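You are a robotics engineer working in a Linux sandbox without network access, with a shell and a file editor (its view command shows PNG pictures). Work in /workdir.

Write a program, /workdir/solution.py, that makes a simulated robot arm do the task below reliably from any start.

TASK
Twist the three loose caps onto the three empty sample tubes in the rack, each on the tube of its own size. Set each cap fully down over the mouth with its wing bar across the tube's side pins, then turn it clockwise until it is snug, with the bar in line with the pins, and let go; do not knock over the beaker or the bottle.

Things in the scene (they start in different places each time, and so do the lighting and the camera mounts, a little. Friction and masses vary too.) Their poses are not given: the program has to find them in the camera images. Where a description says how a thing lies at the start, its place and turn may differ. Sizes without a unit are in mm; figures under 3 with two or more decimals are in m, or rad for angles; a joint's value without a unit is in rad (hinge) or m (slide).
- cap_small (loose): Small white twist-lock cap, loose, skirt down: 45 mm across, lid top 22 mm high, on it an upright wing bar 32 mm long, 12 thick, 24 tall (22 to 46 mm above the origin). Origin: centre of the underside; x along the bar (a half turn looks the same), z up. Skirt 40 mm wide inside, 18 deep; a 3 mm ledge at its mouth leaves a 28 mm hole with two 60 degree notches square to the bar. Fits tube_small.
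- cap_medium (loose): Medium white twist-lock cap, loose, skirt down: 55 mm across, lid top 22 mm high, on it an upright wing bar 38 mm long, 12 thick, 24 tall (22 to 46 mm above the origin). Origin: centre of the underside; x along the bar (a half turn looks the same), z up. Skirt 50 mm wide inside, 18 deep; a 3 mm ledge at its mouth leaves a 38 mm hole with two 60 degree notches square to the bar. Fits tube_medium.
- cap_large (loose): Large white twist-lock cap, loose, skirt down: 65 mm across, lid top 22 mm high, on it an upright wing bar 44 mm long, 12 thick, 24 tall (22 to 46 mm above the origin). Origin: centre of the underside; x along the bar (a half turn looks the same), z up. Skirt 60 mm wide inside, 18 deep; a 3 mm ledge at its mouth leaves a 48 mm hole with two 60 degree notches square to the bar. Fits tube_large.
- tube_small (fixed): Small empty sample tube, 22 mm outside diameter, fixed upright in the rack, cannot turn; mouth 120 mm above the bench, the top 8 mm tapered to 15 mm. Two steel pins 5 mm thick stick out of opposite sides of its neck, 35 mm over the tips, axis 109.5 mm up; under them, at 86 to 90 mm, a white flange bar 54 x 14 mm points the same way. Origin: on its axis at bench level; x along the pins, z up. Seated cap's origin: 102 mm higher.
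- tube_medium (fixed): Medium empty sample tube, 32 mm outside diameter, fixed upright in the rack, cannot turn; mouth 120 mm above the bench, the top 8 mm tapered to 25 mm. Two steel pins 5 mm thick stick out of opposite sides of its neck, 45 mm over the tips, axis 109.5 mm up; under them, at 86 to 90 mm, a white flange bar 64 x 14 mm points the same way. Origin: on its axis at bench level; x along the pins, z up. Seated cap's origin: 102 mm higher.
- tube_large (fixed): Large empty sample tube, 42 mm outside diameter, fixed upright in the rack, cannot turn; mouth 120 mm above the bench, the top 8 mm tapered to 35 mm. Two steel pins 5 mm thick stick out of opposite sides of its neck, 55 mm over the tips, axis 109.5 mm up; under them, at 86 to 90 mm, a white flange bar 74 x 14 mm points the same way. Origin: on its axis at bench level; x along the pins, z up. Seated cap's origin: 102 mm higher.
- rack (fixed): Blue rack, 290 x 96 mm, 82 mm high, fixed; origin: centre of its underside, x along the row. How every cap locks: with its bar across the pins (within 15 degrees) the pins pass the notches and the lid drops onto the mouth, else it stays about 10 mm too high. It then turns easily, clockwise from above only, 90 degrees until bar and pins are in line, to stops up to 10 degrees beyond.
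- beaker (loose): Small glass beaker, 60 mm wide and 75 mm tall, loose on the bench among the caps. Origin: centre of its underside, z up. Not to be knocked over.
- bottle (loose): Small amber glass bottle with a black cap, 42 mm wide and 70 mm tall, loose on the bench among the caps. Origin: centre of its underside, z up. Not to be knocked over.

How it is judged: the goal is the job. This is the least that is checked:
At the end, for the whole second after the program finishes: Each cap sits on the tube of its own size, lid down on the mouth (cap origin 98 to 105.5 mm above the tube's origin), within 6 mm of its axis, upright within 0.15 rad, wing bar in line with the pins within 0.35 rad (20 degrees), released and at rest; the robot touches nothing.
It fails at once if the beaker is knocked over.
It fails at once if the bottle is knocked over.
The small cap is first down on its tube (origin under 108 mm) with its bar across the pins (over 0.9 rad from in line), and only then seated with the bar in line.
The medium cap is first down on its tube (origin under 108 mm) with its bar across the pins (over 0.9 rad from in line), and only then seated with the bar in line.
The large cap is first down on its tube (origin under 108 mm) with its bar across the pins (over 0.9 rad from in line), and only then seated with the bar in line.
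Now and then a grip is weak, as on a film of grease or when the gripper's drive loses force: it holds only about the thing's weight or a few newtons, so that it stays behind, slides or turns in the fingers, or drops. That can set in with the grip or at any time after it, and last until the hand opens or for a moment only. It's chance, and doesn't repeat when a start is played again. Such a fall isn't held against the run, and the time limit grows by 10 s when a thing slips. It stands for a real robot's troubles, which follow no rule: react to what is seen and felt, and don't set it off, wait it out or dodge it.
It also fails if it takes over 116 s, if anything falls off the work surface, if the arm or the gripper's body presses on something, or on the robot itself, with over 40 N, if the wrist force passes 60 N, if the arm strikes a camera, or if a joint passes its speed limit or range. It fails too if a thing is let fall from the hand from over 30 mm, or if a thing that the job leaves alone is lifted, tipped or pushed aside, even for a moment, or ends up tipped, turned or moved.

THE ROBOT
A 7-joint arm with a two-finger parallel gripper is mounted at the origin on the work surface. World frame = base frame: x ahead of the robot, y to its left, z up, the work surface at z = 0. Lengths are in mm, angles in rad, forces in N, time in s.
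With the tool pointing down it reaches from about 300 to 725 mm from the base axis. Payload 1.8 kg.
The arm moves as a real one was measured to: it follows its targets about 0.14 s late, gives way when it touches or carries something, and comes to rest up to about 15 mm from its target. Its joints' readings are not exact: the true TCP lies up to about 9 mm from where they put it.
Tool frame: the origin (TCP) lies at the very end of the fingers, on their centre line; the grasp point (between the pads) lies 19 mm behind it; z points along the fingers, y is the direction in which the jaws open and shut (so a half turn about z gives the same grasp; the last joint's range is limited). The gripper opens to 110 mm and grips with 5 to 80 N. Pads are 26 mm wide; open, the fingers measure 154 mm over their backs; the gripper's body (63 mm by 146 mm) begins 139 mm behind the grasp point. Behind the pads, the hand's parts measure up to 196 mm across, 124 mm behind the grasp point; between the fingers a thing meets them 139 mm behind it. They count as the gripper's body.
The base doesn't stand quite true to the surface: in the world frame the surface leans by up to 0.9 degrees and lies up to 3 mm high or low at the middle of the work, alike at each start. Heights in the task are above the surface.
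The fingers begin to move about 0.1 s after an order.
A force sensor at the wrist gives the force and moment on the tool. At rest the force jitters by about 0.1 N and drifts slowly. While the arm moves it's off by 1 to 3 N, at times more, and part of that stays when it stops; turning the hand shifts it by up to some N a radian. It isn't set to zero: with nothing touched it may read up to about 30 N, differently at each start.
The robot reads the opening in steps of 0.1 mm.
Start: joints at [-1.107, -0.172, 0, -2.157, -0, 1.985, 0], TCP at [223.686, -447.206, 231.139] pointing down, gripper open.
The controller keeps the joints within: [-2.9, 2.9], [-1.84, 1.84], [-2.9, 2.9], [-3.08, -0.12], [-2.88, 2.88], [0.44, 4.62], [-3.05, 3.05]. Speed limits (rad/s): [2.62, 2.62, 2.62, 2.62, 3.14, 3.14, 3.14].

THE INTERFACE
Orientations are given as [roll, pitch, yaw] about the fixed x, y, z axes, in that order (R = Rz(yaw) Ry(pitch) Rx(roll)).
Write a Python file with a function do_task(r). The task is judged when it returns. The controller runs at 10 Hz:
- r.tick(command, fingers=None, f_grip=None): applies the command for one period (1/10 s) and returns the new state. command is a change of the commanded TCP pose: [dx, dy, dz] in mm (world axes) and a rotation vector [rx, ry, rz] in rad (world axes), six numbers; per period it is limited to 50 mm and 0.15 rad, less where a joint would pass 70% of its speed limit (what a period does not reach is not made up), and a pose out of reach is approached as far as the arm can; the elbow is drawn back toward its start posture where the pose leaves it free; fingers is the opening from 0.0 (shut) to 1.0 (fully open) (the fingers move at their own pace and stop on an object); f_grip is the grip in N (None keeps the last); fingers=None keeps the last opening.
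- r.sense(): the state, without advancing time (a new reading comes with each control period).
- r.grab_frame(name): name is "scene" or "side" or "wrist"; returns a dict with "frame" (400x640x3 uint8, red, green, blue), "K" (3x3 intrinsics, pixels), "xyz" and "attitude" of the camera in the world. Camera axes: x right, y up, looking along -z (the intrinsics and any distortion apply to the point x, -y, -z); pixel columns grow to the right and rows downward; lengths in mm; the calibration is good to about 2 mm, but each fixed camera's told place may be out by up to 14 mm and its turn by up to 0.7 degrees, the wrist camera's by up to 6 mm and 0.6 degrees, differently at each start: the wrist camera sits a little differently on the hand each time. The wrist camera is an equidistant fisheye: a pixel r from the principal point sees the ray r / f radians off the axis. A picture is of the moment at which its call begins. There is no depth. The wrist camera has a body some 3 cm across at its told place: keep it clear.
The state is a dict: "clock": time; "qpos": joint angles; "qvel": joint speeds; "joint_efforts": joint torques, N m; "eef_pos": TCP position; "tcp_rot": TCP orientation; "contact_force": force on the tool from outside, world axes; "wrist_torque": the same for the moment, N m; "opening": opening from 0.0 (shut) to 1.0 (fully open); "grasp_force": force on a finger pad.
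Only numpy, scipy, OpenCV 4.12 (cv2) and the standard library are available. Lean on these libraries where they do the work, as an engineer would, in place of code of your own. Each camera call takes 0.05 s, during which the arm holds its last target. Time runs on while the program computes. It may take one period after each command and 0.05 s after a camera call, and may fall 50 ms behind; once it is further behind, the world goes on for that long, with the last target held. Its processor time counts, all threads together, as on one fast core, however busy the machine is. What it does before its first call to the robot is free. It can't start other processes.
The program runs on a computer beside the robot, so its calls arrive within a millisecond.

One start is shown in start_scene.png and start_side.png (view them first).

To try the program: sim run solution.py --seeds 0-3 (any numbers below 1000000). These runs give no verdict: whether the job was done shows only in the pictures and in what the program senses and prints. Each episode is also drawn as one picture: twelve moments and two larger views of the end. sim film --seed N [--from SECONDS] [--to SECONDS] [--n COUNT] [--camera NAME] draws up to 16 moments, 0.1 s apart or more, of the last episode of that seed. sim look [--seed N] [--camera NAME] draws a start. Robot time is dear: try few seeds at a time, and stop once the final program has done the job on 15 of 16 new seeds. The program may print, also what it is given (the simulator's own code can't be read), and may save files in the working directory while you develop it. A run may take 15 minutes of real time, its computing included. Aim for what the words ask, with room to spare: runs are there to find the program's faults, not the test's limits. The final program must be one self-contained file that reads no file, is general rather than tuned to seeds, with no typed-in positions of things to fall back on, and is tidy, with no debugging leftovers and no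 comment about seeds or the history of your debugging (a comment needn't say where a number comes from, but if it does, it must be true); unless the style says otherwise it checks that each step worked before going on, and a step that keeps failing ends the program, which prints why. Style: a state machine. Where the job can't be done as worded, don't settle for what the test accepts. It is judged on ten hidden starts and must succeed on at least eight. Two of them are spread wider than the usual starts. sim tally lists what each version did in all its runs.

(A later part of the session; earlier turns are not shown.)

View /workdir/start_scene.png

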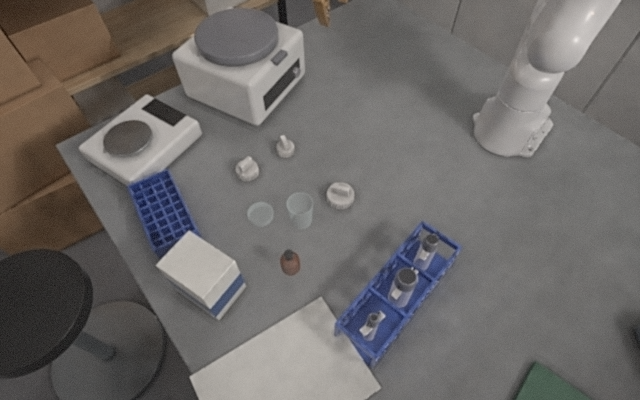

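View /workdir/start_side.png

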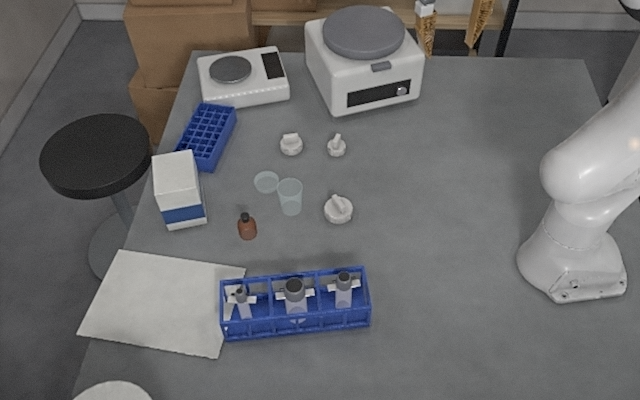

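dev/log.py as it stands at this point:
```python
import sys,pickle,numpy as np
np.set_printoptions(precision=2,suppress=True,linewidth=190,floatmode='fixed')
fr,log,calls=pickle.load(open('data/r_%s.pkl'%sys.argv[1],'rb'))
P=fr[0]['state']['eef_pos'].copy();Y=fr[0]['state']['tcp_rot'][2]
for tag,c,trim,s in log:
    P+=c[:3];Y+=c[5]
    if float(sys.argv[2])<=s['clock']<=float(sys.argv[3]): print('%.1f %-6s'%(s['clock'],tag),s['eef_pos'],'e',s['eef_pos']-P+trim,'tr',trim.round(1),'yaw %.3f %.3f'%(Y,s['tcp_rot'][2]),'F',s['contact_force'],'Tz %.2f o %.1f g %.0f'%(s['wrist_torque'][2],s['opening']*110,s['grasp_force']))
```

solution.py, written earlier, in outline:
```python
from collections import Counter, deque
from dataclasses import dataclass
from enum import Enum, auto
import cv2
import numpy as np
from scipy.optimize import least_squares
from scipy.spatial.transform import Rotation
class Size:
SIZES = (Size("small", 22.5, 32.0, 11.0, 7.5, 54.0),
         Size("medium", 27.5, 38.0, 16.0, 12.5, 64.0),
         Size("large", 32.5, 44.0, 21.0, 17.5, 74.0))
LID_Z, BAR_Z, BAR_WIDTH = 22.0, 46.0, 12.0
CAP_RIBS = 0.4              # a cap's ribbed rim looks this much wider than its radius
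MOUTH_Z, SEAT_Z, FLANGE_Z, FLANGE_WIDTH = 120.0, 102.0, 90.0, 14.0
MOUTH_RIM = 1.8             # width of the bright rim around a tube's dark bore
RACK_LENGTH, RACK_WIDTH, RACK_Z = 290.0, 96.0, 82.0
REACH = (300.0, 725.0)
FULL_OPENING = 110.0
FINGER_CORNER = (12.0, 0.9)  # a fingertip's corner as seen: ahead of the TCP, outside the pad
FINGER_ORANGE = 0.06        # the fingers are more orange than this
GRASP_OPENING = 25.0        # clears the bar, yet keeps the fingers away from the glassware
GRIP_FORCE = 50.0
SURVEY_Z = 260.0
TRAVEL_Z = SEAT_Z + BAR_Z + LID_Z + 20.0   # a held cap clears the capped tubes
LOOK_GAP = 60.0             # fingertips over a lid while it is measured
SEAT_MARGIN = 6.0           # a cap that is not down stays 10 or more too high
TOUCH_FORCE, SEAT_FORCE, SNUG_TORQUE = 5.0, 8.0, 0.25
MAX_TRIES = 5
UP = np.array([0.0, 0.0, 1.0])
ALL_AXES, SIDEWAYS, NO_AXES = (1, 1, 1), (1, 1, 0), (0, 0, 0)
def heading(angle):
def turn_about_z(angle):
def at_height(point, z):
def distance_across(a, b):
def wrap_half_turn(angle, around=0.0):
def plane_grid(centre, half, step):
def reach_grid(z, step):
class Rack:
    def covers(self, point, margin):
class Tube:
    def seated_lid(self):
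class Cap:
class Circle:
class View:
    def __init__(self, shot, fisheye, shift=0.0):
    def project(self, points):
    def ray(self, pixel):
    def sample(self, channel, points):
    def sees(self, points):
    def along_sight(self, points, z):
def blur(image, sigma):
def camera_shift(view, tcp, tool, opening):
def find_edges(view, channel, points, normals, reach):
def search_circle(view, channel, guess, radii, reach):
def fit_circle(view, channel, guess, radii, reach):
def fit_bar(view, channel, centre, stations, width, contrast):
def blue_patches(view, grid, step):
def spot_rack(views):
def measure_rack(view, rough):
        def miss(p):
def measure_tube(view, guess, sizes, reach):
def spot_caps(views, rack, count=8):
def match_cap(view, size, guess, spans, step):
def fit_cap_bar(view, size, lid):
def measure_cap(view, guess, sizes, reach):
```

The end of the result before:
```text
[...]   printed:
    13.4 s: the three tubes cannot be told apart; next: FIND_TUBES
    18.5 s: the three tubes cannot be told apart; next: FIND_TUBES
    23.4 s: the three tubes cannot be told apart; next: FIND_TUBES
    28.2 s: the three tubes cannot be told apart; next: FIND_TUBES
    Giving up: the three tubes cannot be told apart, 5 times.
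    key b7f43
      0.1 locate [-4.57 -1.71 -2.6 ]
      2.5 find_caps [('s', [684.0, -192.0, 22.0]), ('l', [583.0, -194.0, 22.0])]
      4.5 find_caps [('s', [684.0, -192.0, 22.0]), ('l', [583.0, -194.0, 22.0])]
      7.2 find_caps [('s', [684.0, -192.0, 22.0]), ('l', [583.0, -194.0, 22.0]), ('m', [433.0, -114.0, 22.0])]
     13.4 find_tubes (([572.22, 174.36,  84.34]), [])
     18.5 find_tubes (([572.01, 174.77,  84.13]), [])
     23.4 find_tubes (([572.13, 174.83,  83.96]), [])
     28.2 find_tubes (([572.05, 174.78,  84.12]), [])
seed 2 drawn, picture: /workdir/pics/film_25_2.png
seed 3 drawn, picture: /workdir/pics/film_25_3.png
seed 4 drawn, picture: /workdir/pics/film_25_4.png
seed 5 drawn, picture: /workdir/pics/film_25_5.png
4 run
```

```bash
cd /workdir; cat > dev/t2.py <<'E'
import sys; sys.path.insert(0,'.')
from solution import *
import pickle,glob
np.set_printoptions(precision=2,suppress=True,linewidth=170)
def V(f): return View(f,True,Rotation.from_euler('xyz',f['state']['tcp_rot']).apply(f['shift']))
if __name__=='__main__':
  rows=[]
  for k in ('fb963','f61f3','60ab9','50f4d','b7f43'):
    fr,log,calls=pickle.load(open('data/r_%s.pkl'%k,'rb'))
    I=[i for i,f in enumerate(fr) if f['tag']=='find_tubes'][:3]
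    rk=measure_rack(V(fr[I[0]]),spot_rack([View(f,False) for f in fr[1:3]])); print(k,rk)
    v=V(fr[I[0]]); a,b=heading(rk.yaw),heading(rk.yaw+np.pi/2)
    for nm,d,e,L,W in (('long',a,b,145,40),('wide',b,a,48,130)):
        for sg in(-1,1):
            P=rk.top+sg*d*(L+np.arange(-10,7,1.))[:,None,None]+e*np.linspace(-W,W,30)[None,:,None]
            print('  ',nm,np.median(v.sample(v.blue,P),1))
    for c in calls:
        if c[1] in I and c[0]=='measure_tube':
            v=V(fr[c[1]]); bore=fit_circle(v,-v.light,c[2][0],[s.mouth_radius-1.8 for s in SIZES],16); print('  ',c[2][0],bore,c[3][-30:])
    rows.append(np.hstack([fr[I[0]]['frame'][60:220,150:500]]+[fr[i]['frame'][60:220,250:400] for i in I[1:]]))
  cv2.imwrite('pics/m.png',cv2.resize(np.vstack(rows)[...,::-1],None,fx=2.3,fy=2.3,interpolation=cv2.INTER_CUBIC))
E
python3 dev/t2.py; python3 dev/log.py 60ab9 41.1 44.2;  python3 dev/log.py 60ab9 11 13
```

View /workdir/pics/m.png

```text
fb963 Rack(top=array([558.16, 184.19,  83.94]), yaw=np.float64(0.22749190101294098))
   long [0.39 0.43 0.45 0.44 0.41 0.38 0.36 0.35 0.32 0.28 0.21 0.15 0.1  0.07 0.04 0.03 0.03]
   long [0.16 0.21 0.26 0.29 0.3  0.29 0.26 0.25 0.23 0.19 0.14 0.1  0.06 0.04 0.03 0.02 0.01]
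   wide [0.39 0.4  0.42 0.46 0.47 0.42 0.38 0.37 0.35 0.31 0.24 0.17 0.11 0.07 0.05 0.03 0.03]
   wide [0.36 0.37 0.38 0.38 0.37 0.35 0.34 0.33 0.3  0.26 0.2  0.14 0.09 0.06 0.04 0.03 0.03]
   [558.16 184.19 121.94] Circle(centre=array([559.05, 178.22, 121.94]), radius=np.float64(15.544575389166932), support=np.float64(1.0)) .float64(0.18523970570223608))
   [648.57 205.12 121.94] Circle(centre=array([646.62, 208.21, 121.94]), radius=np.float64(10.62874195091349), support=np.float64(1.0)) p.float64(0.2628740564872443))
   [467.75 163.26 121.94] Circle(centre=array([462.63, 160.77, 121.94]), radius=np.float64(5.61423405493615), support=np.float64(1.0)) .float64(0.14865874811574556))
f61f3 Rack(top=array([551.51, 140.09,  78.03]), yaw=np.float64(-0.20676084687101604))
   long [0.03 0.04 0.05 0.08 0.14 0.25 0.4  0.57 0.63 0.6  0.49 0.42 0.39 0.36 0.33 0.27 0.19]
   long [0.36 0.48 0.53 0.55 0.52 0.46 0.4  0.38 0.36 0.3  0.21 0.13 0.08 0.05 0.03 0.01 0.01]
   wide [0.43 0.45 0.46 0.42 0.36 0.39 0.4  0.39 0.38 0.34 0.28 0.2  0.13 0.08 0.05 0.03 0.02]
   wide [0.41 0.39 0.4  0.4  0.41 0.44 0.42 0.38 0.37 0.34 0.29 0.23 0.17 0.12 0.08 0.05 0.04]
   [551.51 140.09 116.03] Circle(centre=array([544.95, 143.51, 116.03]), radius=np.float64(5.6393361196702285), support=np.float64(1.0)) .float64(-0.6127912756918237))
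   [642.34 121.04 116.03] Circle(centre=array([639.33, 124.47, 116.03]), radius=np.float64(10.951487793293595), support=np.float64(1.0)) .float64(-0.5249693373898172))
   [460.69 159.14 116.03] Circle(centre=array([455.29, 162.95, 116.03]), radius=np.float64(15.782040609098196), support=np.float64(1.0)) float64(-0.08593157516897873))
60ab9 Rack(top=array([536.86, 137.22,  77.51]), yaw=np.float64(0.042722745449919976))
   long [0.33 0.46 0.54 0.57 0.53 0.44 0.38 0.35 0.32 0.28 0.21 0.14 0.1  0.07 0.05 0.04 0.03]
   long [0.01 0.02 0.03 0.06 0.11 0.23 0.49 0.63 0.67 0.63 0.51 0.42 0.38 0.35 0.31 0.22 0.13]
   wide [0.4  0.41 0.43 0.43 0.41 0.39 0.38 0.38 0.36 0.32 0.26 0.18 0.12 0.08 0.06 0.04 0.03]
   wide [0.37 0.33 0.32 0.36 0.42 0.43 0.38 0.35 0.34 0.31 0.24 0.19 0.14 0.1  0.07 0.06 0.05]
   [536.86 137.22 115.51] Circle(centre=array([541.77, 132.54, 115.51]), radius=np.float64(10.858147167226821), support=np.float64(1.0)) .float64(0.05725045539713582))
   [629.57 141.18 115.51] Circle(centre=array([632.2 , 142.45, 115.51]), radius=np.float64(5.829010634780055), support=np.float64(1.0)) .float64(-0.2709592964677542))
   [444.14 133.25 115.51] Circle(centre=array([438.35, 131.87, 115.51]), radius=np.float64(15.846007771024848), support=np.float64(1.0)) .float64(0.45823137049749424))
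50f4d Rack(top=array([580.84, 154.48,  77.22]), yaw=np.float64(-0.20140581325904222))
   long [0.04 0.05 0.07 0.09 0.14 0.23 0.37 0.51 0.56 0.52 0.45 0.39 0.36 0.33 0.29 0.23 0.17]
   long [0.2  0.25 0.29 0.33 0.34 0.34 0.33 0.32 0.3  0.25 0.17 0.11 0.07 0.04 0.03 0.02 0.01]
   wide [0.36 0.37 0.39 0.38 0.35 0.34 0.36 0.36 0.35 0.31 0.25 0.18 0.12 0.09 0.06 0.05 0.04]
   wide [0.32 0.31 0.3  0.35 0.37 0.41 0.38 0.35 0.33 0.3  0.25 0.19 0.14 0.1  0.08 0.06 0.05]
   [580.84 154.48 115.22] Circle(centre=array([582.23, 154.49, 115.22]), radius=np.float64(15.982388175150183), support=np.float64(0.9888888888888889)) .float64(-0.3190355766879225))
   [671.76 135.92 115.22] Circle(centre=array([669.61, 137.68, 115.22]), radius=np.float64(11.728889168827365), support=np.float64(0.8777777777777778)) None
   [489.92 173.05 115.22] Circle(centre=array([484.36, 172.9 , 115.22]), radius=np.float64(5.686478304596741), support=np.float64(1.0)) .float64(-0.5001113395907676))
b7f43 Rack(top=array([572.22, 174.36,  84.34]), yaw=np.float64(-0.10833454915787687))
   long [0.36 0.49 0.53 0.53 0.5  0.44 0.41 0.39 0.36 0.3  0.22 0.15 0.1  0.06 0.04 0.02 0.02]
   long [ 0.16  0.27  0.38  0.47  0.53  0.49  0.4   0.36  0.33  0.28  0.2   0.12  0.07  0.04  0.01 -0.   -0.01]
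   wide [0.45 0.47 0.42 0.38 0.38 0.4  0.4  0.38 0.36 0.32 0.27 0.18 0.11 0.06 0.03 0.02 0.02]
   wide [0.3  0.28 0.29 0.38 0.45 0.45 0.39 0.38 0.36 0.31 0.25 0.17 0.12 0.07 0.05 0.03 0.02]
   [572.22 174.36 122.34] Circle(centre=array([566.41, 181.28, 122.34]), radius=np.float64(5.418613968176804), support=np.float64(1.0)) .float64(-0.5317396605270684))
   [664.48 164.32 122.34] Circle(centre=array([665.1 , 170.53, 122.34]), radius=np.float64(15.479152078185777), support=np.float64(1.0)) None
   [479.97 184.39 122.34] Circle(centre=array([470.81, 184.06, 122.34]), radius=np.float64(10.497567556776888), support=np.float64(1.0)) float64(-0.34245006013353463))
41.1 aim    [581.36 -87.30  73.07] e [ 1.61  0.45 -4.44] tr [-4.00 -0.10  0.00] yaw 2.067 2.057 F [ 1.83 -0.55  0.47] Tz -0.02 o 24.9 g 0
41.2 grasp  [581.14 -87.44  73.02] e [ 0.03 -0.20 -2.61] tr [-4.30 -0.20  0.00] yaw 2.071 2.057 F [ 2.16 -0.47  0.40] Tz -0.02 o 24.9 g 0
41.4 grasp  [581.19 -87.07  73.01] e [-2.93 -0.95  1.50] tr [-4.60 -0.20  0.00] yaw 2.080 2.060 F [ 2.10 -0.98  0.28] Tz -0.02 o 24.9 g 0
41.5 grasp  [581.13 -85.95  72.50] e [-6.01 -0.94  5.12] tr [-4.80 -0.30  0.00] yaw 2.088 2.066 F [ 1.46 -1.33  0.26] Tz -0.01 o 24.9 g 0
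41.5 grasp  [580.45 -84.28  70.46] e [-8.05  0.22  4.96] tr [-4.50 -0.50  0.00] yaw 2.092 2.073 F [1.68 0.26 0.32] Tz -0.02 o 24.9 g 0
41.6 grasp  [579.64 -82.90  67.52] e [-8.86  1.60  2.82] tr [-3.30 -0.80  0.00] yaw 2.092 2.077 F [ 1.77 -0.20 -0.35] Tz -0.01 o 24.9 g 0
41.8 grasp  [579.46 -82.40  64.94] e [-9.04  2.10  1.03] tr [-1.50 -1.20  0.00] yaw 2.092 2.079 F [ 1.91 -0.85 -0.04] Tz -0.02 o 24.9 g 0
41.9 grasp  [579.76 -82.56  63.24] e [-8.74  1.94  0.13] tr [ 0.50 -1.60  0.00] yaw 2.092 2.080 F [ 1.68 -0.78  0.06] Tz -0.01 o 24.9 g 0
42.0 grasp  [580.92 -83.03  62.47] e [-7.58  1.47  0.17] tr [ 2.40 -2.10  0.00] yaw 2.092 2.080 F [1.90 0.02 0.45] Tz -0.01 o 24.9 g 0
42.0 grasp  [582.86 -83.65  62.13] e [-5.64  0.85  0.63] tr [ 4.00 -2.40  0.00] yaw 2.092 2.080 F [ 1.44 -0.57  0.45] Tz -0.01 o 24.9 g 0
42.1 grasp  [584.89 -84.18  61.68] e [-3.61  0.32  0.97] tr [ 5.30 -2.60  0.00] yaw 2.092 2.080 F [ 2.21 -0.01  0.15] Tz -0.01 o 24.9 g 0
42.2 grasp  [586.53 -84.51  60.92] e [-1.97 -0.01  1.02] tr [ 6.10 -2.60  0.00] yaw 2.092 2.080 F [ 1.83 -0.27  0.09] Tz -0.02 o 24.9 g 0
42.4 grasp  [587.61 -84.64  59.94] e [-0.89 -0.14  0.84] tr [ 6.50 -2.60  0.00] yaw 2.092 2.080 F [ 1.57 -0.12  0.11] Tz -0.01 o 24.9 g 0
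42.5 grasp  [588.23 -84.64  58.68] e [-0.27 -0.14  5.57] tr [ 6.70 -2.60  0.00] yaw 2.092 2.080 F [ 2.32 -0.39  0.06] Tz -0.01 o 24.9 g 0
42.5 grasp  [588.87 -84.66  55.84] e [ 0.37 -0.16  8.74] tr [ 6.80 -2.60  0.00] yaw 2.092 2.080 F [ 1.56 -0.99  1.16] Tz -0.01 o 24.9 g 0
42.6 grasp  [589.61 -84.73  51.07] e [ 1.11 -0.23  9.96] tr [ 6.70 -2.50  0.00] yaw 2.092 2.081 F [1.23 0.05 1.32] Tz -0.01 o 24.9 g 0
42.8 grasp  [590.25 -84.85  44.89] e [ 1.75 -0.35  9.79] tr [ 6.40 -2.50  0.00] yaw 2.092 2.081 F [ 1.66 -0.45  0.45] Tz -0.01 o 24.9 g 0
42.9 grasp  [590.59 -84.97  38.42] e [ 2.09 -0.47  4.12] tr [ 6.10 -2.40  0.00] yaw 2.092 2.081 F [ 1.88 -0.62 -0.80] Tz -0.02 o 24.9 g 0
43.0 grasp  [590.49 -85.00  33.53] e [ 1.99 -0.50  3.45] tr [ 5.60 -2.30  0.00] yaw 2.092 2.081 F [ 2.05  0.58 -0.44] Tz -0.01 o 24.9 g 0
43.0 grasp  [590.71 -85.05  30.27] e [ 2.21 -0.55  3.20] tr [ 5.20 -2.20  0.00] yaw 2.092 2.081 F [ 1.30 -0.38 -0.16] Tz -0.01 o 24.9 g 0
43.1 grasp  [591.00 -85.07  27.86] e [ 2.50 -0.57  2.99] tr [ 4.70 -2.10  0.00] yaw 2.092 2.081 F [ 2.13 -0.01  0.33] Tz -0.02 o 24.9 g 0
43.2 grasp  [591.23 -85.05  25.91] e [ 2.73 -0.55  3.24] tr [ 4.10 -2.00  0.00] yaw 2.092 2.081 F [ 2.06 -0.34  0.23] Tz -0.01 o 24.9 g 0
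43.4 grasp  [591.50 -85.06  24.69] e [ 3.00 -0.56  4.22] tr [ 3.50 -1.80  0.00] yaw 2.092 2.081 F [ 0.57 -0.16  4.30] Tz -0.01 o 24.9 g 2
43.5 grasp  [591.93 -85.11  24.80] e [ 3.43 -0.61  6.53] tr [ 2.90 -1.70  0.00] yaw 2.092 2.081 F [ 0.90 -0.57  3.63] Tz -0.01 o 24.9 g 2
43.5 grasp  [592.16 -85.15  24.75] e [ 3.66 -0.65  8.68] tr [ 2.90 -1.70  0.00] yaw 2.092 2.081 F [ 0.99 -0.20  3.81] Tz -0.01 o 24.9 g 2
43.6 grasp  [592.38 -85.18  24.59] e [ 3.88 -0.68 10.72] tr [ 2.90 -1.70  0.00] yaw 2.092 2.081 F [ 0.75 -0.57  5.59] Tz -0.01 o 24.9 g 3
43.8 grasp  [592.53 -85.21  24.58] e [ 4.03 -0.71  1.99] tr [ 2.90 -1.70  0.00] yaw 2.092 2.081 F [ 0.87 -0.09  5.35] Tz -0.01 o 24.9 g 3
43.9 grasp  [592.53 -85.21  24.58] e [ 4.03 -0.71  1.99] tr [ 2.90 -1.70  0.00] yaw 2.092 2.081 F [ 0.80 -0.33  5.77] Tz -0.01 o 24.9 g 3
44.0 grasp  [593.45 -85.24  24.92] e [ 4.95 -0.74  2.33] tr [ 2.90 -1.70  0.00] yaw 2.092 2.081 F [ 1.96 -0.96  3.07] Tz -0.01 o 9.7 g 51
44.0 grasp  [593.56 -85.24  24.97] e [ 5.06 -0.74  2.38] tr [ 2.90 -1.70  0.00] yaw 2.092 2.081 F [ 1.58 -0.47  3.59] Tz -0.01 o 9.7 g 51
44.2 lift   [593.55 -85.25  24.96] e [ 5.05 -0.75 -0.34] tr [ 2.90 -1.70  0.00] yaw 2.092 2.081 F [ 1.35 -0.33  3.73] Tz -0.01 o 9.7 g 51
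11.1 aim    [580.41 -88.05  77.83] e [ 0.66 -0.30  0.32] tr [0.90 1.70 3.50] yaw 2.067 2.062 F [ 1.91 -0.32  0.40] Tz -0.01 o 24.9 g 0
11.2 grasp  [580.62 -87.80  77.84] e [0.83 0.22 2.21] tr [0.80 1.70 3.50] yaw 2.071 2.062 F [ 1.86 -0.15  0.17] Tz -0.01 o 24.9 g 0
11.3 grasp  [580.88 -87.70  77.81] e [1.00 0.92 6.30] tr [0.60 1.70 3.50] yaw 2.080 2.064 F [ 1.76 -0.52 -0.14] Tz -0.02 o 24.9 g 0
11.4 grasp  [580.99 -87.86  76.99] e [1.03 1.37 9.61] tr [0.30 1.70 3.50] yaw 2.089 2.071 F [ 1.99 -0.13 -0.07] Tz -0.01 o 24.9 g 0
11.5 grasp  [580.55 -88.29  74.67] e [0.55 1.21 9.16] tr [0.10 1.60 3.50] yaw 2.093 2.078 F [ 1.64 -0.20  0.05] Tz -0.01 o 24.9 g 0
11.6 grasp  [579.95 -88.80  71.48] e [-0.05  0.70 11.97] tr [-0.00  1.40  3.50] yaw 2.093 2.082 F [ 1.86 -0.61  0.24] Tz -0.01 o 24.9 g 0
11.7 grasp  [579.74 -89.17  67.11] e [-0.26  0.33 13.60] tr [-0.00  1.30  3.50] yaw 2.093 2.084 F [ 1.75 -0.38  0.72] Tz -0.01 o 24.9 g 0
11.8 grasp  [579.59 -89.29  61.45] e [-0.41  0.21 13.94] tr [0.00 1.20 3.50] yaw 2.093 2.085 F [ 1.12 -0.11 -0.27] Tz -0.01 o 24.9 g 0
11.9 grasp  [579.50 -89.25  55.04] e [-0.50  0.25 13.54] tr [0.10 1.20 3.50] yaw 2.093 2.085 F [ 2.45 -0.36  0.70] Tz -0.02 o 24.9 g 0
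12.0 grasp  [579.52 -89.19  48.49] e [-0.48  0.31 12.98] tr [0.20 1.10 3.50] yaw 2.093 2.085 F [ 2.24  0.20 -0.27] Tz -0.01 o 24.9 g 0
12.1 grasp  [579.62 -89.20  42.11] e [-0.38  0.30 12.61] tr [0.30 1.10 3.50] yaw 2.093 2.086 F [ 1.57 -0.70  0.59] Tz -0.01 o 24.9 g 0
12.2 grasp  [579.78 -89.26  36.05] e [-0.22  0.24 11.69] tr [0.40 1.00 3.50] yaw 2.093 2.086 F [ 1.34 -0.71  0.32] Tz -0.01 o 24.9 g 0
12.3 grasp  [579.86 -89.36  30.49] e [-0.14  0.14  9.78] tr [0.50 1.00 3.50] yaw 2.093 2.086 F [ 1.21 -0.25  0.61] Tz -0.01 o 24.9 g 0
12.4 grasp  [579.93 -89.43  25.98] e [-0.07  0.07  7.51] tr [0.50 0.90 3.50] yaw 2.093 2.086 F [ 2.01 -0.28  0.52] Tz -0.01 o 24.9 g 0
12.5 grasp  [580.36 -89.49  24.44] e [0.36 0.01 8.17] tr [0.50 0.90 3.50] yaw 2.093 2.086 F [ 0.89 -0.32  6.58] Tz -0.01 o 24.9 g 3
12.6 grasp  [580.93 -89.58  24.63] e [ 0.93 -0.08  2.19] tr [0.40 0.90 0.00] yaw 2.093 2.085 F [ 0.95 -0.18  4.67] Tz -0.02 o 24.9 g 2
12.7 grasp  [580.93 -89.57  24.62] e [ 0.93 -0.07  2.18] tr [0.40 0.90 0.00] yaw 2.093 2.085 F [ 0.69 -0.20  4.37] Tz -0.01 o 24.9 g 2
12.8 grasp  [582.19 -89.44  25.02] e [2.19 0.06 2.59] tr [0.40 0.90 0.00] yaw 2.093 2.086 F [ 2.25 -0.63  3.95] Tz 0.00 o 9.7 g 50
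12.9 grasp  [582.37 -89.41  25.09] e [2.37 0.09 2.66] tr [0.40 0.90 0.00] yaw 2.093 2.085 F [ 1.43 -0.14  3.40] Tz -0.01 o 9.7 g 50
```

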